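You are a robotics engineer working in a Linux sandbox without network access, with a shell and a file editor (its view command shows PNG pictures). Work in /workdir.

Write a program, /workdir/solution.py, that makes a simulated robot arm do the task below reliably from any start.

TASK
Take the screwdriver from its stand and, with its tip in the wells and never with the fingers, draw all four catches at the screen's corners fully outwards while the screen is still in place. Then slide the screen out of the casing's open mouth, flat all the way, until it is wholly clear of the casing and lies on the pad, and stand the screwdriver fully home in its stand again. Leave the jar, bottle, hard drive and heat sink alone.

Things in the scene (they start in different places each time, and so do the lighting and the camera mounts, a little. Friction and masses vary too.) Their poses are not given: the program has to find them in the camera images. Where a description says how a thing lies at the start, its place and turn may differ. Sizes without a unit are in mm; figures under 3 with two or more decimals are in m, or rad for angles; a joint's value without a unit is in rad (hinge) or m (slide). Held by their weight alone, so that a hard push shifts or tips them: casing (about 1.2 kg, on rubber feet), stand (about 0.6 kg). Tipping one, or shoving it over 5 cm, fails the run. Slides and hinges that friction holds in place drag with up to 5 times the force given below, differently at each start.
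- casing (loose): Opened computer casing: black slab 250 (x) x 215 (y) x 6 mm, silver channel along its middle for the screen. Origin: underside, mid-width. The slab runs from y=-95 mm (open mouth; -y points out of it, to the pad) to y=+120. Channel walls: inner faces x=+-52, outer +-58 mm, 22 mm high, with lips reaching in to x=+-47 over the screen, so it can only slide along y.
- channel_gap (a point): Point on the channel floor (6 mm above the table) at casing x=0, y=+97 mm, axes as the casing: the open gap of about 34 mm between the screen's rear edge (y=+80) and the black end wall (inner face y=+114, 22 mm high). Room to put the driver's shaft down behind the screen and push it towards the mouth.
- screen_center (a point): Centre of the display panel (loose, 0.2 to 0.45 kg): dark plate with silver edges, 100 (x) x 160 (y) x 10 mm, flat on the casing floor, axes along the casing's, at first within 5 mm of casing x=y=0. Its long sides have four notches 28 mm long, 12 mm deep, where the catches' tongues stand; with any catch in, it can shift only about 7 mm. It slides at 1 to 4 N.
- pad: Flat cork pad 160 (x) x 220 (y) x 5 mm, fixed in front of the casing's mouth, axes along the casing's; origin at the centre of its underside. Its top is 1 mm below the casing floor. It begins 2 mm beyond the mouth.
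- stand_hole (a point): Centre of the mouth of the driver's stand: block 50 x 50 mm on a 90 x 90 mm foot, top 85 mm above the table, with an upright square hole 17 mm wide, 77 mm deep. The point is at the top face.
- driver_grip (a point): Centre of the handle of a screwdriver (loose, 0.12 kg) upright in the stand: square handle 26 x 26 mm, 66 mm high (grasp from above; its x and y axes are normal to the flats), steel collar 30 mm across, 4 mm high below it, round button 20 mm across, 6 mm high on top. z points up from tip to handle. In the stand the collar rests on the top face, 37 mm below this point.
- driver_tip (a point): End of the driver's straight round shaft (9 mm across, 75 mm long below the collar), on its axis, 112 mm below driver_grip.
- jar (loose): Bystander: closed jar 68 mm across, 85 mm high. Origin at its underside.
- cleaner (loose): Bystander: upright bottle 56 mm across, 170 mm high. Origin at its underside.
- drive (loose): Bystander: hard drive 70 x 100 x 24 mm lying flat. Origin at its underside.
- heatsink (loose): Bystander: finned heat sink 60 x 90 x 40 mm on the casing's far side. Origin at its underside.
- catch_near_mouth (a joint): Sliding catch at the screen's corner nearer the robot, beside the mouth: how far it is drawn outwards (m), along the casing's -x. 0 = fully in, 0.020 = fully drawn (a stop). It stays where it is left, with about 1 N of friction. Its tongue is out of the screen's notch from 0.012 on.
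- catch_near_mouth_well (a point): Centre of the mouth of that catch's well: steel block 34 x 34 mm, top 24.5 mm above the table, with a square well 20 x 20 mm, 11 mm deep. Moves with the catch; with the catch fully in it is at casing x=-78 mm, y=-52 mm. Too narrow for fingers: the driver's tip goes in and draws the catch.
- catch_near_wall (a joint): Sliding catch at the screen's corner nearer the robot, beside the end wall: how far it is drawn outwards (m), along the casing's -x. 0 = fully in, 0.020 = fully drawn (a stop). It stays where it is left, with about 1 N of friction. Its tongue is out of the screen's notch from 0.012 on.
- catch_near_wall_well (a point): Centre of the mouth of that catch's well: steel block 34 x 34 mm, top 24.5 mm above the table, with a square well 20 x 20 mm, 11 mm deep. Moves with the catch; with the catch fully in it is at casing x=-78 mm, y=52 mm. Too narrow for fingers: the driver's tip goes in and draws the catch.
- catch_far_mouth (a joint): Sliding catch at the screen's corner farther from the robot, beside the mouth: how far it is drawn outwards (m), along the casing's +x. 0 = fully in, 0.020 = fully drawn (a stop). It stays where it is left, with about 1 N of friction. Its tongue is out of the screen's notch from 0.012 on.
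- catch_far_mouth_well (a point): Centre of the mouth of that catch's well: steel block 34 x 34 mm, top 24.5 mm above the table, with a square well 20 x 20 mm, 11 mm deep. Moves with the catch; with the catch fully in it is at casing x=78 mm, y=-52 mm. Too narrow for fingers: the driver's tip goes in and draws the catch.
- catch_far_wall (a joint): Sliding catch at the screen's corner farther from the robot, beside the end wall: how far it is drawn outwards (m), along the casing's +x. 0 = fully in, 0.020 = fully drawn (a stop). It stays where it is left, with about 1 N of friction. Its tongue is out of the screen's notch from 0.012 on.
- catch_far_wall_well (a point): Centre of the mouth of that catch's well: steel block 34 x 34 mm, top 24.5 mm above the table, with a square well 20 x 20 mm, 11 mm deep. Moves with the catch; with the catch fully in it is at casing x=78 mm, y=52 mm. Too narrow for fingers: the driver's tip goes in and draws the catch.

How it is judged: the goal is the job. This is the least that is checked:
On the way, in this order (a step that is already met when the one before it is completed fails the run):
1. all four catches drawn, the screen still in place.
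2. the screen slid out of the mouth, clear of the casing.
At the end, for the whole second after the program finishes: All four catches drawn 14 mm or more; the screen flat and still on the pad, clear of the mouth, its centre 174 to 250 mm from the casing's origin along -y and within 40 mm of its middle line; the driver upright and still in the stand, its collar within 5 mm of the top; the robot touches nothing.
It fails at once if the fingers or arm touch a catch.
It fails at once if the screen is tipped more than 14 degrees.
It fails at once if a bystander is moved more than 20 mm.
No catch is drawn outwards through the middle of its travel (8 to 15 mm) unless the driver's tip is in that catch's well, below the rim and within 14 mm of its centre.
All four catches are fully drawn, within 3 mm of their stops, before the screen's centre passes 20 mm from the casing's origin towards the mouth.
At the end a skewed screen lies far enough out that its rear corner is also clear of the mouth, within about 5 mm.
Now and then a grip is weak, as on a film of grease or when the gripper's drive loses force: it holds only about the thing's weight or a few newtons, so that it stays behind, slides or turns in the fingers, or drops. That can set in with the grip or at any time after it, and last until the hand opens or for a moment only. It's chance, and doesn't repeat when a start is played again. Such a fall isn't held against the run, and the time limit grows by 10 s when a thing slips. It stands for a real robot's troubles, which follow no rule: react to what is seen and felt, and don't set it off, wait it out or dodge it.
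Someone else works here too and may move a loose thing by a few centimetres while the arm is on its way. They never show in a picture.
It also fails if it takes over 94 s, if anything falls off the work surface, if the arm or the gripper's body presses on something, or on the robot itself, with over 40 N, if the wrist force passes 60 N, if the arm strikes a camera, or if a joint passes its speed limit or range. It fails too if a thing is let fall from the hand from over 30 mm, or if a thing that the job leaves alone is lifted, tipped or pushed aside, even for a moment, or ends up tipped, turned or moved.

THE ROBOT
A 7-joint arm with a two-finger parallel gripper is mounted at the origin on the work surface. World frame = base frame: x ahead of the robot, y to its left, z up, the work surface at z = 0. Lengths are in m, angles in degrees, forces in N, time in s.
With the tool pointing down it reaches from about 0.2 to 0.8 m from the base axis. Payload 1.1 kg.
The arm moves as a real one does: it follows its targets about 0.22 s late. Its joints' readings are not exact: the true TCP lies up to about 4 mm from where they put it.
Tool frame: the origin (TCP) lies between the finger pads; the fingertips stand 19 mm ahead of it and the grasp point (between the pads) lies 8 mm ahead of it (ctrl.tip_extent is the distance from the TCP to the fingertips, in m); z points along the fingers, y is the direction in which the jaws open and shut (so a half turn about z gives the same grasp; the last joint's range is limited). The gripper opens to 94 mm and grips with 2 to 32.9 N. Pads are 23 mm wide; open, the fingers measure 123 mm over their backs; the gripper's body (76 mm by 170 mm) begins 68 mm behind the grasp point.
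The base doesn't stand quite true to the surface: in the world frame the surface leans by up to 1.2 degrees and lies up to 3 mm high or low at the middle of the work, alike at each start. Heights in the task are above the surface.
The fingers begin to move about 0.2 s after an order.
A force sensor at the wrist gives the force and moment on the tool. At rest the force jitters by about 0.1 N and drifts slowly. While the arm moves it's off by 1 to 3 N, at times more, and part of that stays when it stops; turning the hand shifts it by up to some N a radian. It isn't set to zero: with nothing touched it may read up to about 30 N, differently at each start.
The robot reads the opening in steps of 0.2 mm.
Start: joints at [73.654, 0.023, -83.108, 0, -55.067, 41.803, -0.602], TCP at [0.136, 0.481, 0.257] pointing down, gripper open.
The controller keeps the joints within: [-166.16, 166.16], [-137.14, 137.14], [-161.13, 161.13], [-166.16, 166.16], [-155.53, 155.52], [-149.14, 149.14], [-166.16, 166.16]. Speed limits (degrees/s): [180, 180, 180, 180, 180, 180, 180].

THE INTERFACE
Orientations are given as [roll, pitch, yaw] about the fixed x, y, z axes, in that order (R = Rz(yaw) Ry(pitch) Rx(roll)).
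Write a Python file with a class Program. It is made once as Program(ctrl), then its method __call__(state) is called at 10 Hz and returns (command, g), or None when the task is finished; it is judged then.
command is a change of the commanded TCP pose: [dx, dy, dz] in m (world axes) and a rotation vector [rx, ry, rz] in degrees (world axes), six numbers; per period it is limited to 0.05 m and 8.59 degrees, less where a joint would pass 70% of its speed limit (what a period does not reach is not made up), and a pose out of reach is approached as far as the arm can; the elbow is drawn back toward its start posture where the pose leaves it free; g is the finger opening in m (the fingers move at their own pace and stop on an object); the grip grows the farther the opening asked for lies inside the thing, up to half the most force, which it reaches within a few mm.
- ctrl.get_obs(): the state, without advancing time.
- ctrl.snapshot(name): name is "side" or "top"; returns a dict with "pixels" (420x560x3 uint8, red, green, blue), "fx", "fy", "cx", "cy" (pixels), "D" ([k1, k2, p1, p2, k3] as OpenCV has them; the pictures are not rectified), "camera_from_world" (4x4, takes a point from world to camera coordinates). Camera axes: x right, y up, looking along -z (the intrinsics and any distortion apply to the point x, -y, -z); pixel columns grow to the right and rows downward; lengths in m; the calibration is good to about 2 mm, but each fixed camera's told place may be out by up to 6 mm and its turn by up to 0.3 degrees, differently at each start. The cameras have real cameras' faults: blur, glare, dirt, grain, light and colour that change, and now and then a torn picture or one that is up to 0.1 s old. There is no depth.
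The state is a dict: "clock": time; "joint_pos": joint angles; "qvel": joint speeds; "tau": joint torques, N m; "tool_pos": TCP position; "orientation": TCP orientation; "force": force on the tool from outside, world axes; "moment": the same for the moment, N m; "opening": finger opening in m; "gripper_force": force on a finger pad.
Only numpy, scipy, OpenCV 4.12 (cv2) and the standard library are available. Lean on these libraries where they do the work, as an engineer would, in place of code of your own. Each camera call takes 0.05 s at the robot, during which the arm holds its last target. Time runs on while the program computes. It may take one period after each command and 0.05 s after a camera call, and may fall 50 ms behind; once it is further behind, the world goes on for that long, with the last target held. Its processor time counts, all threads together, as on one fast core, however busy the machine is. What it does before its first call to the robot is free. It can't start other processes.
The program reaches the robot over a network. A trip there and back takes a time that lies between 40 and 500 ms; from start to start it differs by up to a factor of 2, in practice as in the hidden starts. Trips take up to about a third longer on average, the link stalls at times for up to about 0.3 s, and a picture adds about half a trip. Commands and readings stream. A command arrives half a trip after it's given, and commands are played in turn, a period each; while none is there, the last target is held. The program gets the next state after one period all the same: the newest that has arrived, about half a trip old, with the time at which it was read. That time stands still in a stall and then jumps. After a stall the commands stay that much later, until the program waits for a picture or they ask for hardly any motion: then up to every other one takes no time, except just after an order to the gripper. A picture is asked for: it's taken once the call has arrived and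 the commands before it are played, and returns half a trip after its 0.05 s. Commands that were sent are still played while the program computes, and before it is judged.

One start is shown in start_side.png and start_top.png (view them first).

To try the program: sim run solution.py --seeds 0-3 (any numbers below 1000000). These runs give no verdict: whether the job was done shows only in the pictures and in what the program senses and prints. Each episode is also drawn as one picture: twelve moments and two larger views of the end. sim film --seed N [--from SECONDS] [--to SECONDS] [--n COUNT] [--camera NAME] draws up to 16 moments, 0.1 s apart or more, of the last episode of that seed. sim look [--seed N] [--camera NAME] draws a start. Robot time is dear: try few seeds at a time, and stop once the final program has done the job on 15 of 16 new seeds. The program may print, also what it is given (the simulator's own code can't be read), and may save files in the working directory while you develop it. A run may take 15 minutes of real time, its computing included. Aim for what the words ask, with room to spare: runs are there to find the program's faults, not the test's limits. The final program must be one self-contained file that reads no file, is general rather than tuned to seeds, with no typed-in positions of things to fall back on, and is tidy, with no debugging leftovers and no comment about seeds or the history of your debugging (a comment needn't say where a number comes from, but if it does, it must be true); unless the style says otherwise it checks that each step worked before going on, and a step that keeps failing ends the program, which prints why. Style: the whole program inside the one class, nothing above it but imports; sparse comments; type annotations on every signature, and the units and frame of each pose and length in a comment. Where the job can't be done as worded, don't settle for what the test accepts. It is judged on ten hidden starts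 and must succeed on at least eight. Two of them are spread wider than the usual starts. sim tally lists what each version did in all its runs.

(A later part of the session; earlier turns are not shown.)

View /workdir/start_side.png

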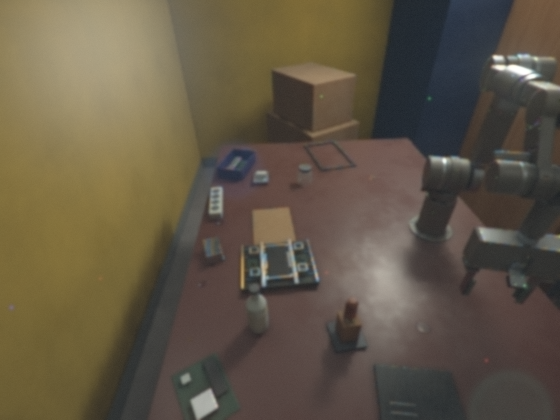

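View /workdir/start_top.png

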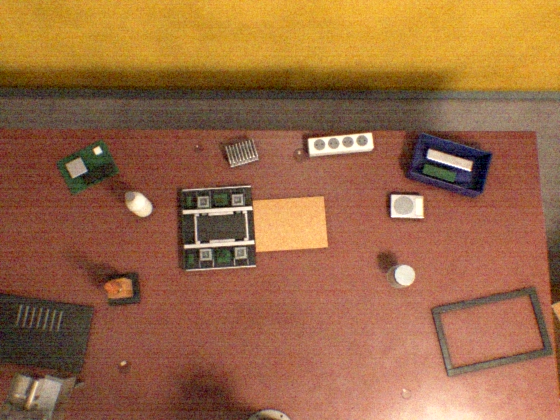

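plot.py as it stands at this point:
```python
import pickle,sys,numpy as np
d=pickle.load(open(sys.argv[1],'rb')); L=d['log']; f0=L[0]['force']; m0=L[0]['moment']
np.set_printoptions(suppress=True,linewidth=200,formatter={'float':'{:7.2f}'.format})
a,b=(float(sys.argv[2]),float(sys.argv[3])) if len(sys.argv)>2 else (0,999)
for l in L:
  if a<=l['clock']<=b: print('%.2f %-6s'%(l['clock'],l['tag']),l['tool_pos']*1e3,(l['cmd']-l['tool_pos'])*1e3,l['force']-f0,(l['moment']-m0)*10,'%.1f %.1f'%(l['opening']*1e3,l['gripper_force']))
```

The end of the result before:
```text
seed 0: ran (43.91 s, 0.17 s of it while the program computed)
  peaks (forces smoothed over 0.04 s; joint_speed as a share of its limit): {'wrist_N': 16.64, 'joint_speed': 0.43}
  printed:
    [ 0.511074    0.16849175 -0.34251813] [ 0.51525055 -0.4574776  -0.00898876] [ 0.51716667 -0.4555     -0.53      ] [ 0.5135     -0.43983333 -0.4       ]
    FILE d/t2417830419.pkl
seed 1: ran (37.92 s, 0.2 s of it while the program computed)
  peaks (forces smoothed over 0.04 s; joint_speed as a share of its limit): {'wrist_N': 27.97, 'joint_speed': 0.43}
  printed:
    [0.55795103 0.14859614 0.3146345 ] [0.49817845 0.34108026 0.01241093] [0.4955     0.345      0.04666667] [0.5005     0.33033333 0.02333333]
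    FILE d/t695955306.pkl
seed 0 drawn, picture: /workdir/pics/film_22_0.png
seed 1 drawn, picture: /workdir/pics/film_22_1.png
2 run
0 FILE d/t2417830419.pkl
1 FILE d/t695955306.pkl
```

```bash
cd /workdir; python3 plot.py d/e0.pkl | cut -c1-170 | sed 's/  */ /g' | awk 'NR>25' | head -230
```

```bash
cd /workdir; python3 plot.py d/e0.pkl | cut -c1-170 | sed 's/  */ /g' | awk 'NR>255'
```

View /workdir/pics/film_22_1.png

```text
3.45 go [ 267.22 66.34 268.86] [ 22.48 -79.18 1.41] [ 3.83 -2.79 1.10] [ -0.47 -1.99 0.17] 60.1 0.0
3.55 go [ 273.01 38.13 267.94] [ 25.36 -78.70 3.09] [ 4.38 -4.27 -1.35] [ -0.68 -1.48 0.11] 60.1 0.0
3.65 go [ 281.10 10.61 268.17] [ 25.80 -78.50 3.62] [ 3.50 -3.64 -0.85] [ -0.67 -2.05 0.20] 60.1 0.0
3.75 go [ 289.74 -16.75 269.14] [ 25.54 -77.98 3.38] [ 4.43 -3.78 -0.18] [ -0.79 -2.08 0.25] 60.1 0.0
3.85 go [ 298.22 -43.90 270.08] [ 25.25 -77.04 3.17] [ 5.73 -4.27 0.22] [ -0.97 -2.19 0.10] 60.1 0.0
3.95 go [ 306.54 -70.73 271.00] [ 24.89 -75.71 2.95] [ 4.68 -3.70 -0.60] [ -1.01 -2.30 0.12] 60.1 0.0
4.05 go [ 314.69 -97.11 271.92] [ 24.44 -73.98 2.71] [ 4.98 -4.96 0.40] [ -1.18 -2.33 0.21] 60.1 0.0
4.15 go [ 322.63 -122.92 272.82] [ 23.91 -71.87 2.46] [ 5.12 -6.41 -0.51] [ -1.28 -2.39 0.17] 60.1 0.0
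4.25 go [ 330.33 -148.03 273.69] [ 23.28 -69.41 2.22] [ 4.70 -6.49 0.75] [ -1.38 -2.48 0.20] 60.1 0.0
4.35 go [ 337.77 -172.33 274.52] [ 22.54 -66.59 1.98] [ 4.95 -6.42 -0.91] [ -1.56 -2.50 0.34] 60.1 0.0
4.45 go [ 344.92 -195.68 275.31] [ 21.70 -63.43 1.75] [ 5.28 -5.21 -0.94] [ -1.70 -2.56 0.19] 60.1 0.0
4.55 go [ 351.75 -217.97 276.05] [ 20.74 -59.94 1.53] [ 5.69 -5.15 -0.98] [ -1.82 -2.51 0.17] 60.1 0.0
4.65 go [ 358.21 -239.09 276.74] [ 19.68 -56.12 1.31] [ 5.33 -6.65 -0.41] [ -1.89 -2.62 0.17] 60.1 0.0
4.75 go [ 364.29 -258.90 277.37] [ 18.50 -51.99 1.11] [ 4.03 -7.86 0.77] [ -2.06 -2.57 0.16] 60.1 0.0
4.85 go [ 369.93 -277.30 277.95] [ 17.22 -47.53 0.92] [ 4.73 -7.84 -0.50] [ -2.10 -2.61 0.18] 60.1 0.0
4.95 go [ 375.10 -294.18 278.47] [ 15.83 -42.76 0.73] [ 4.91 -7.13 0.08] [ -2.21 -2.64 0.19] 60.1 0.0
5.05 go [ 379.76 -309.42 278.92] [ 14.34 -37.68 0.56] [ 4.37 -7.84 -0.38] [ -2.23 -2.62 0.27] 60.1 0.0
5.15 go [ 383.88 -322.90 279.32] [ 12.75 -32.30 0.39] [ 2.83 -8.15 -1.17] [ -2.37 -2.54 0.15] 60.1 0.0
5.25 go [ 387.87 -334.87 279.92] [ 10.61 -26.24 -0.06] [ 4.25 -9.08 0.44] [ -2.37 -2.52 0.12] 60.1 0.0
5.35 go [ 392.28 -345.72 280.58] [ 7.33 -19.02 -0.61] [ 4.49 -7.88 0.69] [ -2.46 -2.54 0.21] 60.1 0.0
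5.45 go [ 395.52 -354.00 280.62] [ 4.48 -11.98 -0.62] [ 4.01 -8.09 0.25] [ -2.55 -2.61 0.20] 60.1 0.0
5.55 go [ 397.66 -359.69 280.53] [ 5.02 -8.42 -2.37] [ 4.23 -7.86 0.70] [ -2.51 -2.53 0.19] 60.1 0.0
5.65 go [ 399.17 -363.19 280.48] [ 10.88 -10.77 -7.37] [ 3.77 -7.88 0.37] [ -2.46 -2.46 0.20] 60.1 0.0
5.75 go [ 401.69 -366.22 279.69] [ 19.35 -16.47 -14.11] [ 4.05 -8.19 0.48] [ -2.38 -2.36 0.23] 60.1 0.0
5.85 go [ 406.86 -371.03 276.76] [ 27.77 -22.45 -20.49] [ 4.05 -8.06 0.16] [ -2.19 -2.34 0.14] 60.1 0.0
5.95 go [ 414.91 -378.51 271.06] [ 34.88 -26.99 -25.19] [ 4.95 -7.84 0.91] [ -2.33 -2.39 0.19] 60.1 0.0
6.05 go [ 425.43 -388.28 263.27] [ 40.03 -29.67 -28.14] [ 4.03 -7.80 0.44] [ -2.34 -2.34 0.10] 60.1 0.0
6.15 go [ 437.93 -399.91 254.07] [ 42.69 -30.07 -29.32] [ 3.48 -7.70 0.78] [ -2.34 -2.45 0.20] 60.1 0.0
6.25 go [ 451.55 -412.58 243.93] [ 42.66 -28.20 -28.50] [ 3.15 -8.51 0.46] [ -2.34 -2.54 0.12] 60.1 0.0
6.35 go [ 465.38 -425.43 233.50] [ 39.83 -24.07 -25.61] [ 3.55 -8.44 0.77] [ -2.52 -2.55 0.20] 60.1 0.0
6.45 go [ 478.82 -437.16 223.47] [ 33.75 -18.19 -20.62] [ 4.04 -7.87 -0.30] [ -2.59 -2.57 0.21] 60.1 0.0
6.55 go [ 490.94 -446.86 214.57] [ 24.32 -10.62 -13.56] [ 3.15 -9.14 -0.37] [ -2.59 -2.59 0.14] 60.1 0.0
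6.65 go [ 500.17 -454.26 207.57] [ 15.08 -3.21 -6.55] [ 4.96 -8.50 -0.31] [ -2.64 -2.74 0.21] 60.1 0.0
6.75 go [ 506.28 -458.17 203.35] [ 8.97 0.69 -2.34] [ 4.26 -8.51 -0.04] [ -2.69 -2.58 0.13] 60.1 0.0
6.85 go [ 510.43 -458.71 202.28] [ 4.82 1.24 -1.27] [ 4.67 -8.23 0.36] [ -2.48 -2.61 0.17] 60.1 0.0
6.95 go [ 512.97 -458.23 202.58] [ 2.28 0.75 -1.57] [ 3.99 -8.00 0.33] [ -2.49 -2.56 0.24] 60.1 0.0
7.05 go [ 514.32 -457.69 202.76] [ 0.93 0.21 -1.75] [ 4.12 -8.28 0.22] [ -2.49 -2.48 0.21] 60.1 0.0
7.15 go [ 514.94 -457.33 202.59] [ 0.31 -0.15 -1.58] [ 4.09 -7.87 0.21] [ -2.45 -2.53 0.16] 60.1 0.0
7.25 go [ 515.21 -457.15 202.31] [ 0.04 -0.33 -1.30] [ 4.01 -7.94 -0.16] [ -2.50 -2.55 0.18] 60.1 0.0
7.35 go [ 515.32 -457.10 202.11] [ -0.07 -0.38 -1.10] [ 4.25 -7.92 0.16] [ -2.46 -2.51 0.24] 60.1 0.0
7.72 down [ 515.43 -457.16 201.98] [ -0.18 -0.31 -4.75] [ 4.05 -8.10 0.04] [ -2.46 -2.52 0.22] 60.1 0.0
7.83 down [ 515.49 -457.22 201.94] [ -0.24 -0.26 -14.68] [ 4.16 -7.97 -0.02] [ -2.50 -2.53 0.26] 60.1 0.0
7.92 down [ 516.07 -457.74 201.64] [ -0.82 0.27 -28.47] [ 3.80 -7.21 0.64] [ -2.27 -2.37 0.23] 60.1 0.0
8.03 down [ 517.49 -459.02 197.04] [ -2.24 1.54 -40.03] [ 4.24 -8.07 0.21] [ -2.53 -2.61 0.21] 60.1 0.0
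8.12 down [ 516.80 -458.40 184.54] [ -1.55 0.92 -43.68] [ 3.50 -7.97 0.88] [ -2.47 -2.49 0.17] 60.1 0.0
8.22 down [ 516.08 -457.75 168.87] [ -0.83 0.27 -42.10] [ 3.82 -7.58 0.87] [ -2.47 -2.50 0.17] 60.1 0.0
8.32 down [ 515.67 -457.38 152.89] [ -0.42 -0.10 -36.10] [ 4.26 -9.36 0.64] [ -2.46 -2.53 0.21] 60.1 0.0
8.43 down [ 515.40 -457.14 138.16] [ -0.15 -0.34 -25.15] [ 4.02 -8.40 0.48] [ -2.45 -2.54 0.21] 60.1 0.0
8.53 down [ 515.18 -456.93 126.36] [ 0.07 -0.55 -13.35] [ 3.97 -7.29 -0.59] [ -2.53 -2.53 0.12] 60.1 0.0
8.62 down [ 515.09 -456.86 119.08] [ 0.16 -0.62 -6.07] [ 4.20 -8.83 -0.61] [ -2.54 -2.44 0.14] 60.1 0.0
8.72 down [ 515.27 -457.02 116.05] [ -0.02 -0.46 -3.04] [ 4.52 -8.00 0.21] [ -2.46 -2.53 0.14] 60.1 0.0
8.82 down [ 515.50 -457.23 115.13] [ -0.25 -0.25 -2.12] [ 4.16 -7.97 -0.14] [ -2.43 -2.49 0.19] 60.1 0.0
8.93 down [ 515.57 -457.30 114.74] [ -0.32 -0.18 -1.72] [ 4.06 -8.07 0.33] [ -2.45 -2.50 0.17] 60.1 0.0
9.03 down [ 515.60 -457.32 114.44] [ -0.35 -0.16 -1.43] [ 4.14 -8.11 0.30] [ -2.54 -2.51 0.17] 60.1 0.0
9.12 down [ 515.62 -457.34 114.22] [ -0.37 -0.14 -1.21] [ 4.13 -8.03 0.33] [ -2.52 -2.51 0.16] 60.1 0.0
9.22 down [ 515.66 -457.38 114.10] [ -0.41 -0.10 -1.08] [ 4.06 -8.19 0.07] [ -2.51 -2.51 0.18] 60.1 0.0
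9.60 close1 [ 515.75 -457.46 113.89] [ -0.50 -0.02 -0.88] [ 4.19 -8.10 0.26] [ -2.47 -2.49 0.22] 60.1 0.0
9.70 close1 [ 515.76 -457.46 113.88] [ -0.51 -0.01 -0.87] [ 4.12 -8.12 0.25] [ -2.52 -2.51 0.25] 60.1 0.0
9.80 close1 [ 515.78 -457.48 113.86] [ -0.53 0.00 -0.85] [ 4.13 -8.01 0.13] [ -2.53 -2.53 0.22] 56.7 0.0
9.90 close1 [ 515.81 -457.50 113.83] [ -0.56 0.03 -0.82] [ 4.05 -8.00 0.14] [ -2.46 -2.49 0.20] 49.6 0.0
10.00 close1 [ 515.69 -457.41 113.75] [ -0.44 -0.07 -0.74] [ 4.20 -7.95 0.08] [ -2.57 -2.57 0.18] 47.0 0.0
10.10 close1 [ 515.38 -457.13 113.61] [ -0.13 -0.35 -0.60] [ 4.17 -8.09 0.19] [ -2.45 -2.52 0.14] 45.0 0.0
10.20 close1 [ 515.25 -457.01 113.55] [ -0.00 -0.47 -0.54] [ 4.12 -8.02 0.15] [ -2.53 -2.54 0.15] 43.0 0.0
10.30 close1 [ 515.32 -457.07 113.51] [ -0.07 -0.40 -0.50] [ 4.13 -8.44 0.38] [ -3.06 -2.37 0.24] 41.0 0.2
10.40 close1 [ 515.26 -457.02 113.49] [ -0.01 -0.45 -0.48] [ 3.99 -8.39 0.48] [ -3.29 -2.22 0.17] 39.0 0.2
10.50 close1 [ 515.19 -456.96 113.47] [ 0.06 -0.51 -0.45] [ 4.11 -8.41 0.67] [ -3.31 -2.23 0.25] 37.0 0.2
10.60 close1 [ 515.14 -456.92 113.49] [ 0.11 -0.56 -0.48] [ 4.25 -8.27 1.39] [ -3.07 -2.32 0.11] 35.2 12.0
10.70 close1 [ 515.13 -456.92 113.48] [ 0.12 -0.56 -0.47] [ 4.38 -8.38 1.44] [ -3.33 -2.70 0.15] 34.8 16.4
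10.80 close1 [ 515.14 -456.93 113.47] [ 0.11 -0.55 -0.46] [ 4.09 -8.22 2.02] [ -3.00 -2.48 0.09] 34.8 16.4
10.90 close1 [ 515.14 -456.92 113.47] [ 0.11 -0.56 -0.46] [ 4.24 -8.23 2.32] [ -3.13 -2.46 0.16] 34.8 16.4
11.00 close1 [ 515.13 -456.92 113.47] [ 0.12 -0.56 -0.46] [ 4.38 -8.33 2.26] [ -3.25 -2.60 0.11] 34.8 16.4
11.10 close1 [ 515.13 -456.91 113.47] [ 0.12 -0.56 -0.46] [ 4.36 -8.56 2.55] [ -3.39 -2.74 0.14] 34.8 16.4
11.20 close1 [ 515.13 -456.91 113.47] [ 0.12 -0.57 -0.45] [ 4.47 -8.51 2.67] [ -3.53 -2.96 0.07] 34.8 16.4
11.30 close1 [ 515.13 -456.92 113.47] [ 0.12 -0.56 -0.46] [ 4.54 -8.63 2.82] [ -3.72 -3.03 0.09] 34.8 16.4
11.40 close1 [ 515.12 -456.91 113.46] [ 0.13 -0.57 -0.45] [ 4.54 -8.75 3.05] [ -3.81 -3.30 0.14] 34.8 16.4
11.50 close1 [ 515.12 -456.91 113.46] [ 0.13 -0.57 -0.45] [ 4.66 -8.72 2.96] [ -4.03 -3.47 0.17] 34.8 16.4
11.60 close1 [ 515.11 -456.89 113.46] [ 0.14 -0.59 -0.45] [ 4.74 -8.83 3.17] [ -4.08 -3.66 0.16] 34.8 16.4
11.70 close1 [ 515.08 -456.87 113.46] [ 0.17 -0.61 -0.45] [ 4.69 -8.79 2.68] [ -3.87 -3.57 0.18] 34.8 16.4
11.80 close1 [ 515.10 -456.89 113.44] [ 0.15 -0.59 -0.43] [ 4.18 -8.06 4.14] [ -2.75 -2.32 0.12] 34.8 16.4
11.90 close1 [ 515.11 -456.89 113.44] [ 0.15 -0.59 -0.43] [ 4.07 -8.02 3.93] [ -2.61 -2.18 0.23] 34.8 16.4
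12.00 close1 [ 515.10 -456.89 113.44] [ 0.15 -0.59 -0.43] [ 3.99 -7.95 3.98] [ -2.60 -2.07 0.19] 34.8 16.4
12.10 close1 [ 515.11 -456.89 113.44] [ 0.14 -0.59 -0.43] [ 3.96 -8.06 3.84] [ -2.63 -2.11 0.18] 34.8 16.4
12.47 open1 [ 515.11 -456.89 113.45] [ 0.14 -0.59 -0.43] [ 3.93 -7.93 4.06] [ -2.61 -2.13 0.19] 34.8 16.4
12.57 open1 [ 515.11 -456.88 113.44] [ 0.14 -0.59 -0.43] [ 4.02 -8.00 4.04] [ -2.61 -2.17 0.17] 34.8 16.4
12.68 open1 [ 515.15 -456.90 113.22] [ 0.10 -0.58 -0.21] [ 4.16 -8.02 -0.47] [ -2.39 -2.53 0.24] 38.2 0.0
12.78 open1 [ 515.23 -456.99 113.31] [ 0.02 -0.49 -0.30] [ 4.17 -7.95 -0.01] [ -2.51 -2.57 0.22] 54.5 0.0
12.88 open1 [ 515.23 -457.00 113.33] [ 0.02 -0.48 -0.32] [ 4.21 -7.93 0.37] [ -2.51 -2.58 0.22] 59.3 0.0
12.97 open1 [ 515.21 -456.97 113.28] [ 0.04 -0.51 -0.27] [ 4.26 -7.96 0.00] [ -2.48 -2.54 0.15] 59.9 0.0
13.07 open1 [ 515.23 -456.99 113.31] [ 0.02 -0.49 -0.30] [ 4.41 -8.04 0.11] [ -2.50 -2.51 0.22] 59.9 0.0
13.18 open1 [ 515.22 -456.98 113.30] [ 0.03 -0.50 -0.29] [ 4.27 -8.01 0.17] [ -2.46 -2.57 0.16] 60.1 0.0
13.28 rot [ 515.22 -456.98 113.29] [ 0.03 -0.50 -0.28] [ 4.25 -8.02 -0.02] [ -2.49 -2.52 0.27] 60.1 0.0
13.38 rot [ 515.22 -456.98 113.30] [ 0.03 -0.49 -0.29] [ 4.32 -7.95 0.08] [ -2.49 -2.56 0.16] 60.1 0.0
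13.47 rot [ 515.22 -456.98 113.30] [ 0.03 -0.50 -0.29] [ 3.80 -7.98 0.31] [ -2.47 -2.51 0.28] 60.1 0.0
13.57 rot [ 515.22 -456.98 113.30] [ 0.03 -0.50 -0.29] [ 4.09 -8.35 -0.17] [ -2.61 -2.53 0.22] 60.1 0.0
13.68 rot [ 515.22 -456.98 113.30] [ 0.03 -0.50 -0.29] [ 4.16 -8.37 0.34] [ -2.68 -2.50 0.15] 60.1 0.0
13.78 rot [ 515.22 -456.98 113.30] [ 0.03 -0.49 -0.29] [ 3.56 -9.18 0.75] [ -2.86 -2.44 0.20] 60.1 0.0
13.88 rot [ 515.22 -456.98 113.30] [ 0.03 -0.49 -0.29] [ 2.77 -9.19 -0.12] [ -2.97 -2.39 0.21] 60.1 0.0
13.97 rot [ 515.22 -456.98 113.30] [ 0.03 -0.50 -0.29] [ 1.96 -9.75 1.66] [ -3.29 -2.30 0.18] 60.1 0.0
14.07 rot [ 515.32 -457.07 113.75] [ -0.07 -0.41 -0.74] [ 2.70 -9.67 1.22] [ -3.57 -2.13 0.20] 60.1 0.0
14.18 rot [ 515.43 -457.17 113.94] [ -0.18 -0.31 -0.93] [ 1.45 -10.02 0.37] [ -3.77 -1.92 0.09] 60.1 0.0
14.28 rot [ 515.48 -457.21 114.02] [ -0.23 -0.27 -1.01] [ 1.13 -11.44 -0.01] [ -3.94 -1.70 0.12] 60.1 0.0
14.38 rot [ 515.54 -457.27 114.13] [ -0.29 -0.21 -1.12] [ 0.53 -12.04 0.46] [ -4.13 -1.53 0.08] 60.1 0.0
14.47 rot [ 515.62 -457.34 114.25] [ -0.37 -0.14 -1.24] [ -0.42 -11.18 0.31] [ -4.26 -1.26 0.11] 60.1 0.0
14.57 rot [ 515.70 -457.40 114.38] [ -0.45 -0.07 -1.37] [ -1.18 -11.67 0.28] [ -4.32 -1.04 0.03] 60.1 0.0
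14.68 rot [ 515.77 -457.47 114.51] [ -0.52 -0.01 -1.50] [ -1.86 -11.29 -0.01] [ -4.37 -0.74 0.07] 60.1 0.0
14.78 rot [ 515.84 -457.53 114.62] [ -0.59 0.06 -1.61] [ -2.18 -11.43 1.01] [ -4.36 -0.53 -0.02] 60.1 0.0
14.88 rot [ 515.90 -457.59 114.72] [ -0.65 0.11 -1.71] [ -2.87 -11.60 -0.52] [ -4.48 -0.36 0.02] 60.1 0.0
14.97 rot [ 515.94 -457.63 114.79] [ -0.69 0.15 -1.78] [ -3.48 -10.66 0.03] [ -4.46 -0.14 -0.03] 60.1 0.0
15.07 rot [ 515.97 -457.65 114.84] [ -0.72 0.17 -1.83] [ -3.55 -10.68 0.32] [ -4.45 -0.10 0.01] 60.1 0.0
15.18 rot [ 515.97 -457.65 114.84] [ -0.72 0.17 -1.83] [ -3.57 -10.68 0.23] [ -4.46 0.03 0.01] 60.1 0.0
15.28 rot [ 515.75 -457.45 114.64] [ -0.50 -0.02 -1.63] [ -3.36 -10.91 0.17] [ -4.46 -0.03 -0.01] 60.1 0.0
15.38 rot [ 515.63 -457.35 113.93] [ -0.38 -0.13 -0.92] [ -3.44 -11.03 0.08] [ -4.51 0.00 0.04] 60.1 0.0
15.47 rot [ 516.12 -456.74 113.71] [ -0.87 -0.74 -0.70] [ -3.51 -10.85 -0.03] [ -4.35 -0.02 0.02] 60.1 0.0
15.57 rot [ 516.33 -456.50 113.72] [ -1.08 -0.98 -0.71] [ -3.60 -10.97 0.25] [ -4.46 0.00 -0.01] 60.1 0.0
15.68 rot [ 516.20 -456.37 113.72] [ -0.95 -1.11 -0.71] [ -3.26 -10.93 0.07] [ -4.46 -0.04 -0.01] 60.1 0.0
16.05 close2 [ 516.10 -456.28 113.71] [ -0.85 -1.20 -0.70] [ -3.58 -10.84 0.04] [ -4.45 0.01 -0.01] 60.1 0.0
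16.15 close2 [ 515.82 -456.57 113.72] [ -0.57 -0.90 -0.71] [ -3.43 -10.87 -0.03] [ -4.47 -0.09 0.04] 60.1 0.0
16.25 close2 [ 515.70 -456.70 113.72] [ -0.45 -0.78 -0.71] [ -3.46 -10.85 0.01] [ -4.45 -0.02 0.06] 56.7 0.0
16.35 close2 [ 515.69 -456.70 113.72] [ -0.44 -0.78 -0.71] [ -3.48 -10.78 0.11] [ -4.50 -0.05 0.05] 39.6 0.0
16.40 close2 [ 515.70 -456.70 113.73] [ -0.45 -0.78 -0.72] [ -3.43 -10.95 0.05] [ -4.46 -0.29 -0.03] 34.8 16.5
16.55 close2 [ 515.70 -456.70 113.72] [ -0.45 -0.78 -0.71] [ -3.38 -10.74 0.07] [ -4.48 -0.36 0.03] 34.8 16.4
16.65 close2 [ 515.70 -456.70 113.73] [ -0.45 -0.78 -0.72] [ -3.34 -10.86 0.07] [ -4.49 -0.34 0.03] 34.8 16.4
16.75 close2 [ 515.70 -456.70 113.73] [ -0.45 -0.78 -0.71] [ -3.40 -10.76 0.07] [ -4.44 -0.27 0.07] 34.8 16.4
16.85 close2 [ 515.70 -456.70 113.72] [ -0.45 -0.78 -0.71] [ -3.36 -10.77 0.10] [ -4.49 -0.31 0.05] 34.8 16.4
16.95 close2 [ 515.70 -456.70 113.72] [ -0.45 -0.78 -0.71] [ -3.28 -10.89 0.09] [ -4.53 -0.33 0.03] 34.8 16.4
17.05 close2 [ 515.70 -456.70 113.73] [ -0.45 -0.78 -0.71] [ -3.29 -10.94 0.03] [ -4.52 -0.25 0.07] 34.8 16.4
17.15 close2 [ 515.70 -456.70 113.73] [ -0.45 -0.78 -0.72] [ -3.45 -11.00 -0.01] [ -4.55 -0.27 0.07] 34.8 16.4
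17.25 close2 [ 515.56 -456.84 113.72] [ -0.31 -0.64 -0.71] [ -3.56 -10.69 0.10] [ -4.07 -0.39 0.06] 34.8 16.4
17.35 close2 [ 515.47 -456.94 113.73] [ -0.22 -0.54 -0.71] [ -3.28 -10.70 -0.14] [ -4.10 -0.38 0.07] 34.8 16.4
17.45 close2 [ 515.47 -456.94 113.72] [ -0.22 -0.54 -0.71] [ -3.36 -10.65 0.00] [ -4.14 -0.32 -0.05] 34.8 16.4
17.55 lift [ 515.47 -456.94 113.72] [ -0.22 -0.54 3.06] [ -3.25 -10.67 -0.15] [ -4.18 -0.35 0.03] 34.8 16.4
17.65 lift [ 515.44 -456.92 113.73] [ -0.19 -0.56 13.16] [ -3.10 -11.02 -0.43] [ -4.81 -0.61 0.03] 34.8 16.4
17.75 lift [ 514.89 -456.43 114.16] [ 0.37 -1.05 27.37] [ -3.53 -10.86 -1.50] [ -4.48 -0.09 0.03] 34.8 16.4
17.85 lift [ 514.38 -455.97 117.76] [ 0.87 -1.51 41.12] [ -3.16 -10.38 -2.20] [ -4.38 -0.14 0.04] 34.8 16.4
17.95 lift [ 514.35 -455.94 127.91] [ 0.90 -1.54 49.23] [ -3.82 -9.28 -1.03] [ -4.30 -0.05 0.04] 34.8 16.4
18.05 lift [ 515.16 -456.68 144.69] [ 0.09 -0.80 49.80] [ -4.06 -10.91 -1.10] [ -4.46 -0.13 0.01] 34.8 16.4
18.15 lift [ 515.78 -457.24 163.51] [ -0.53 -0.24 45.62] [ -4.57 -10.93 -1.62] [ -4.40 -0.12 -0.01] 34.8 16.4
18.25 lift [ 516.01 -457.45 181.58] [ -0.76 -0.03 37.66] [ -4.57 -11.66 -1.66] [ -4.45 -0.12 0.03] 34.8 16.4
18.35 lift [ 516.05 -457.49 197.54] [ -0.80 0.01 25.48] [ -3.06 -10.74 -0.14] [ -4.37 -0.06 0.03] 34.8 16.4
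18.45 lift [ 516.05 -457.49 210.08] [ -0.80 0.01 12.93] [ -4.01 -10.71 -0.70] [ -4.44 -0.05 -0.04] 34.8 16.4
18.55 lift [ 515.95 -457.39 217.88] [ -0.70 -0.08 5.13] [ -3.92 -10.68 -0.30] [ -4.42 -0.06 0.06] 34.8 16.4
18.65 lift [ 515.69 -457.16 221.23] [ -0.44 -0.32 1.78] [ -3.66 -10.54 -1.41] [ -4.42 -0.03 0.02] 34.8 16.4
18.75 lift [ 515.42 -456.91 222.31] [ -0.17 -0.56 0.70] [ -3.52 -10.86 -1.08] [ -4.39 -0.06 0.00] 34.8 16.4
18.85 lift [ 515.21 -456.72 222.76] [ 0.04 -0.76 0.25] [ -3.57 -10.66 -1.27] [ -4.45 -0.10 -0.04] 34.8 16.4
18.95 lift [ 515.05 -456.59 223.09] [ 0.20 -0.89 -0.08] [ -3.39 -10.72 -1.31] [ -4.42 -0.16 0.02] 34.8 16.4
19.05 lift [ 514.92 -456.47 223.31] [ 0.33 -1.01 -0.30] [ -3.36 -10.96 -1.18] [ -4.43 -0.15 0.01] 34.8 16.4
19.15 lift [ 514.82 -456.37 223.49] [ 0.44 -1.10 -0.48] [ -3.36 -10.92 -1.15] [ -4.46 -0.18 0.03] 34.8 16.4
19.53 carry [ 515.41 -456.90 224.15] [ -0.16 -0.57 3.31] [ -3.57 -10.79 -1.23] [ -4.40 -0.06 0.03] 34.8 16.4
19.63 carry [ 515.28 -456.79 224.22] [ -0.03 -0.68 14.34] [ -3.44 -10.53 -1.12] [ -4.46 -0.12 -0.03] 34.8 16.4
19.73 carry [ 514.99 -456.52 226.32] [ 0.26 -0.95 26.69] [ -3.90 -10.67 -1.49] [ -4.30 -0.04 -0.02] 34.8 16.4
19.83 carry [ 515.48 -456.97 233.77] [ -0.23 -0.51 33.69] [ -4.18 -11.14 -2.24] [ -4.34 -0.08 0.02] 34.8 16.4
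19.93 carry [ 516.30 -457.70 245.55] [ -1.05 0.23 33.02] [ -3.65 -11.12 -1.37] [ -4.40 -0.04 -0.01] 34.8 16.4
20.03 carry [ 516.76 -458.11 259.30] [ -1.51 0.63 23.71] [ -3.59 -11.13 -1.43] [ -4.39 -0.05 0.04] 34.8 16.4
20.13 carry [ 516.52 -457.89 271.75] [ -1.28 2.21 11.30] [ -2.94 -11.52 -0.93] [ -4.39 -0.04 0.01] 34.8 16.4
20.23 carry [ 516.26 -457.66 279.79] [ -1.06 7.21 3.35] [ -3.93 -10.99 -0.87] [ -4.37 -0.10 0.02] 34.8 16.4
20.33 carry [ 515.35 -456.83 281.89] [ -0.20 14.83 1.40] [ -3.35 -10.92 -1.68] [ -4.30 -0.06 0.02] 34.8 16.4
20.43 carry [ 514.16 -455.77 285.37] [ 0.91 25.19 -1.89] [ -3.32 -10.85 -0.57] [ -4.70 -0.39 0.07] 34.8 16.4
20.53 carry [ 513.01 -450.52 287.15] [ 1.97 34.11 -3.42] [ -3.71 -11.54 -0.67] [ -4.79 0.06 0.00] 34.8 16.4
20.63 carry [ 513.30 -439.94 286.22] [ 1.57 40.23 -2.19] [ -3.39 -11.85 -1.48] [ -4.64 0.07 0.03] 34.8 16.4
20.73 carry [ 513.95 -426.37 285.52] [ 0.79 45.65 -1.16] [ -4.30 -10.99 -2.38] [ -4.43 -0.06 0.02] 34.8 16.4
20.83 carry [ 514.27 -411.19 285.82] [ 0.33 51.52 -1.09] [ -3.76 -11.11 -0.69] [ -4.59 -0.11 0.01] 34.8 16.4
20.93 carry [ 514.35 -394.05 286.38] [ 0.09 57.27 -1.25] [ -3.83 -11.78 -1.39] [ -4.59 -0.06 -0.02] 34.8 16.4
21.03 carry [ 514.35 -374.74 286.88] [ -0.07 62.45 -1.32] [ -4.06 -11.05 -1.24] [ -4.61 -0.11 0.02] 34.8 16.4
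21.13 carry [ 514.32 -353.42 287.38] [ -0.21 66.99 -1.37] [ -3.05 -9.94 -0.67] [ -4.54 -0.14 -0.02] 34.8 16.4
21.23 carry [ 514.29 -330.33 287.89] [ -0.36 70.91 -1.40] [ -1.69 -11.51 -1.15] [ -4.58 -0.10 0.02] 34.8 16.4
21.33 carry [ 514.25 -305.68 288.40] [ -0.51 74.19 -1.42] [ -2.37 -10.86 -1.05] [ -4.51 -0.22 0.01] 34.8 16.4
21.43 carry [ 514.20 -279.72 288.91] [ -0.65 76.85 -1.43] [ -3.56 -10.80 -0.57] [ -4.44 -0.15 -0.03] 34.8 16.4
21.53 carry [ 514.13 -252.68 289.42] [ -0.77 78.88 -1.43] [ -4.64 -10.44 -0.60] [ -4.49 -0.18 0.01] 34.8 16.4
21.63 carry [ 514.06 -224.78 289.92] [ -0.90 80.29 -1.41] [ -2.85 -10.52 -0.95] [ -4.45 -0.22 0.02] 34.8 16.4
21.73 carry [ 513.97 -196.28 290.41] [ -1.01 81.09 -1.39] [ -2.84 -10.71 -0.73] [ -4.44 -0.28 0.01] 34.8 16.4
21.83 carry [ 513.88 -167.38 290.90] [ -1.11 81.27 -1.37] [ -1.22 -10.44 -0.74] [ -4.39 -0.19 -0.02] 34.8 16.4
21.93 carry [ 513.78 -138.33 291.38] [ -1.20 80.83 -1.35] [ -2.58 -10.82 1.02] [ -4.39 -0.18 0.04] 34.8 16.4
22.03 carry [ 513.67 -109.33 291.85] [ -1.27 79.76 -1.33] [ -3.63 -10.69 -0.34] [ -4.31 -0.27 0.02] 34.8 16.4
22.13 carry [ 513.55 -80.63 292.32] [ -1.34 78.07 -1.33] [ -2.82 -11.39 -0.89] [ -4.38 -0.29 0.05] 34.8 16.4
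22.23 carry [ 513.41 -52.43 292.78] [ -1.37 75.74 -1.33] [ -3.61 -11.78 -0.07] [ -4.34 -0.30 0.03] 34.8 16.4
22.33 carry [ 513.27 -24.96 293.23] [ -1.39 72.76 -1.34] [ -1.62 -10.13 -0.55] [ -4.26 -0.32 0.06] 34.8 16.4
22.43 carry [ 513.13 1.55 293.62] [ -1.40 69.14 -1.34] [ -2.89 -10.19 -0.80] [ -4.34 -0.46 0.03] 34.8 16.4
22.53 carry [ 512.40 26.86 293.58] [ -0.81 64.88 -0.93] [ -2.74 -10.65 -1.10] [ -4.34 -0.39 0.05] 34.8 16.4
22.63 carry [ 510.61 50.62 293.62] [ 0.85 60.10 -0.63] [ -4.03 -12.00 -0.76] [ -4.25 -0.40 0.00] 34.8 16.4
22.73 carry [ 508.91 72.64 294.19] [ 2.44 54.78 -0.91] [ -3.42 -11.04 0.51] [ -4.27 -0.43 0.04] 34.8 16.4
22.83 carry [ 507.73 92.75 294.52] [ 3.52 48.84 -0.99] [ -1.80 -10.40 -1.73] [ -4.21 -0.24 -0.00] 34.8 16.4
22.93 carry [ 507.62 110.95 294.84] [ 3.56 42.07 -1.11] [ -3.45 -9.48 -0.49] [ -4.19 -0.43 0.01] 34.8 16.4
23.03 carry [ 507.64 126.95 295.19] [ 3.48 34.51 -1.31] [ -3.49 -10.72 -0.82] [ -4.31 -0.29 0.04] 34.8 16.4
23.13 carry [ 509.02 141.35 295.45] [ 2.07 25.35 -1.48] [ -2.36 -10.52 -0.44] [ -4.09 -0.54 0.06] 34.8 16.4
23.23 carry [ 509.92 152.90 295.10] [ 1.15 15.59 -1.10] [ -2.78 -10.55 -0.91] [ -4.09 -0.51 -0.01] 34.8 16.4
23.33 carry [ 510.41 160.87 294.73] [ 0.66 7.62 -4.93] [ -2.47 -10.60 -0.89] [ -4.15 -0.48 0.12] 34.8 16.4
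23.43 carry [ 510.76 165.53 294.27] [ 0.32 2.97 -15.87] [ -2.39 -10.80 -0.46] [ -4.13 -0.52 0.03] 34.8 16.4
23.53 carry [ 511.07 167.66 293.28] [ 0.00 0.83 -31.68] [ -2.90 -10.72 -1.55] [ -4.40 0.08 -0.03] 34.8 16.4
23.63 carry [ 513.64 169.22 288.73] [ -2.56 -0.73 -47.53] [ -1.66 -10.58 -0.36] [ -4.23 -0.71 -0.03] 34.8 16.4
23.73 carry [ 513.08 169.30 274.68] [ -2.00 -0.81 -55.68] [ -2.60 -11.10 -0.06] [ -4.31 -0.45 0.04] 34.8 16.4
23.83 carry [ 512.40 169.18 255.85] [ -1.32 -0.69 -59.05] [ -1.29 -11.00 -0.67] [ -4.44 -0.43 -0.01] 34.8 16.4
23.93 carry [ 512.42 169.23 235.76] [ -1.35 -0.74 -59.36] [ -1.60 -11.75 -1.25] [ -4.28 -0.46 -0.02] 34.8 16.4
24.03 carry [ 512.44 169.26 214.71] [ -1.37 -0.77 -55.11] [ -3.70 -10.76 -1.51] [ -4.32 -0.43 -0.03] 34.8 16.4
24.13 carry [ 512.27 169.21 194.02] [ -1.19 -0.72 -45.82] [ -2.55 -10.75 -0.87] [ -4.37 -0.43 0.05] 34.8 16.4
24.23 carry [ 511.99 169.13 175.44] [ -0.92 -0.64 -31.44] [ -1.46 -10.56 -1.15] [ -4.37 -0.54 -0.03] 34.8 16.4
24.33 carry [ 511.44 168.98 160.70] [ -0.37 -0.49 -16.70] [ -2.93 -11.44 -0.86] [ -4.34 -0.50 0.05] 34.8 16.4
24.43 carry [ 511.09 168.89 151.70] [ -0.01 -0.39 -7.70] [ -2.77 -11.43 -1.09] [ -4.32 -0.39 0.04] 34.8 16.4
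24.53 carry [ 511.23 168.95 147.83] [ -0.16 -0.46 -3.83] [ -2.61 -11.39 -0.84] [ -4.34 -0.43 -0.02] 34.8 16.4
24.63 carry [ 511.48 169.05 146.49] [ -0.41 -0.56 -2.49] [ -2.48 -10.87 -1.06] [ -4.29 -0.43 0.03] 34.8 16.4
24.73 carry [ 511.52 169.07 145.88] [ -0.45 -0.58 -1.88] [ -2.83 -11.09 -0.85] [ -4.31 -0.39 0.03] 34.8 16.4
24.83 carry [ 511.44 169.05 145.48] [ -0.37 -0.56 -1.48] [ -2.59 -10.85 -0.97] [ -4.34 -0.48 -0.02] 34.8 16.4
24.93 carry [ 511.37 169.02 145.21] [ -0.30 -0.53 -1.21] [ -2.63 -10.90 -0.94] [ -4.36 -0.33 0.00] 34.8 16.4
25.03 carry [ 511.34 169.01 145.05] [ -0.27 -0.52 -1.05] [ -2.48 -10.95 -0.98] [ -4.40 -0.40 0.01] 34.8 16.4
25.41 pz [ 511.35 169.02 144.88] [ -0.28 -0.53 -2.38] [ -2.57 -10.89 -0.99] [ -4.35 -0.42 0.07] 34.8 16.4
25.51 pz [ 511.36 169.02 144.74] [ -0.28 -0.53 -3.74] [ -2.40 -11.24 -0.83] [ -4.31 -0.43 0.06] 34.8 16.4
25.61 pz [ 511.18 168.96 143.95] [ -0.11 -0.47 -4.45] [ -2.30 -11.28 -1.02] [ -4.35 -0.50 -0.05] 34.8 16.4
25.71 pz [ 510.85 168.86 142.63] [ 0.22 -0.36 -4.63] [ -3.06 -11.15 -0.86] [ -4.40 -0.18 0.05] 34.8 16.4
25.81 pz [ 511.10 168.94 141.25] [ -0.03 -0.45 -4.75] [ -2.52 -11.13 -0.83] [ -4.34 -0.46 0.06] 34.8 16.4
25.91 pz [ 511.12 168.95 139.81] [ -0.05 -0.45 -4.81] [ -2.48 -11.05 -0.78] [ -4.27 -0.47 0.03] 34.8 16.4
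26.01 pz [ 511.14 168.95 138.33] [ -0.07 -0.46 -4.83] [ -2.69 -11.24 -0.74] [ -4.34 -0.42 0.03] 34.8 16.4
26.11 pz [ 511.16 168.96 136.85] [ -0.09 -0.47 -4.85] [ -2.20 -11.34 -0.60] [ -4.39 -0.48 0.04] 34.8 16.4
26.21 pz [ 511.17 168.96 135.37] [ -0.10 -0.47 -4.87] [ -2.56 -11.32 -1.16] [ -4.40 -0.47 0.01] 34.8 16.4
26.31 pz [ 511.18 168.96 133.88] [ -0.11 -0.47 -4.88] [ -2.43 -11.15 -1.20] [ -4.41 -0.42 0.08] 34.8 16.4
26.41 pz [ 511.19 168.97 132.39] [ -0.12 -0.48 -4.89] [ -2.33 -11.34 -1.02] [ -4.35 -0.45 0.04] 34.8 16.4
26.51 pz [ 511.19 168.97 130.89] [ -0.12 -0.47 -4.89] [ -2.41 -10.97 -0.88] [ -4.36 -0.46 0.04] 34.8 16.4
26.61 pz [ 511.19 168.97 129.39] [ -0.12 -0.48 -4.89] [ -2.57 -11.01 -0.66] [ -4.40 -0.45 -0.00] 34.8 16.4
26.71 pz [ 511.19 168.97 127.89] [ -0.12 -0.48 -4.89] [ -2.61 -11.09 -1.12] [ -4.37 -0.43 0.01] 34.8 16.4
26.81 pz [ 511.50 169.08 127.13] [ -0.42 -0.59 -5.63] [ -3.53 -11.24 4.63] [ -4.23 2.18 0.02] 34.8 16.5
26.91 pz [ 511.87 169.22 127.02] [ -0.79 -0.73 -5.52] [ -4.50 -10.80 9.28] [ -3.96 5.23 0.08] 34.8 16.5
26.92 pz [ 511.89 169.23 126.99] [ -0.82 -0.74 -5.49] [ -4.59 -10.92 10.32] [ -3.98 5.53 0.05] 34.8 16.5
26.92 pz [ 511.89 169.23 126.99] [ -0.82 -0.74 -5.49] [ -4.59 -10.92 10.32] [ -3.98 5.53 0.05] 34.8 16.5
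27.21 pz [ 512.36 169.41 126.81] [ -1.29 -0.91 -5.31] [ -6.12 -10.83 16.01] [ -3.59 9.53 -0.04] 34.8 16.6
27.31 pz [ 512.39 169.42 126.81] [ -1.32 -0.92 -5.31] [ -6.04 -10.83 16.24] [ -3.55 9.76 -0.01] 34.8 16.6
27.41 pz [ 512.41 169.42 126.81] [ -1.33 -0.93 -5.31] [ -6.13 -10.89 16.49] [ -3.48 9.82 -0.03] 34.8 16.6
27.78 up [ 512.43 169.43 126.80] [ -1.35 -0.94 -1.40] [ -6.11 -10.67 16.39] [ -3.52 9.95 0.06] 34.8 16.6
27.88 up [ 512.43 169.43 126.81] [ -1.36 -0.94 7.19] [ -6.14 -10.76 16.29] [ -3.52 10.02 -0.00] 34.8 16.6
27.98 up [ 512.43 169.43 126.81] [ -1.35 -0.94 15.79] [ -6.02 -10.78 16.26] [ -3.42 9.76 -0.04] 34.8 16.6
28.08 up [ 511.61 169.12 127.08] [ -0.54 -0.62 19.42] [ -2.88 -11.06 5.38] [ -4.21 1.86 -0.01] 34.8 16.5
28.18 up [ 508.98 168.26 128.51] [ 3.50 4.16 17.99] [ -3.02 -11.17 -2.14] [ -4.46 -0.16 0.07] 34.8 16.4
28.28 up [ 509.16 168.44 134.92] [ 7.01 14.33 11.58] [ -3.08 -11.41 -1.08] [ -4.59 -0.55 0.03] 34.8 16.4
```

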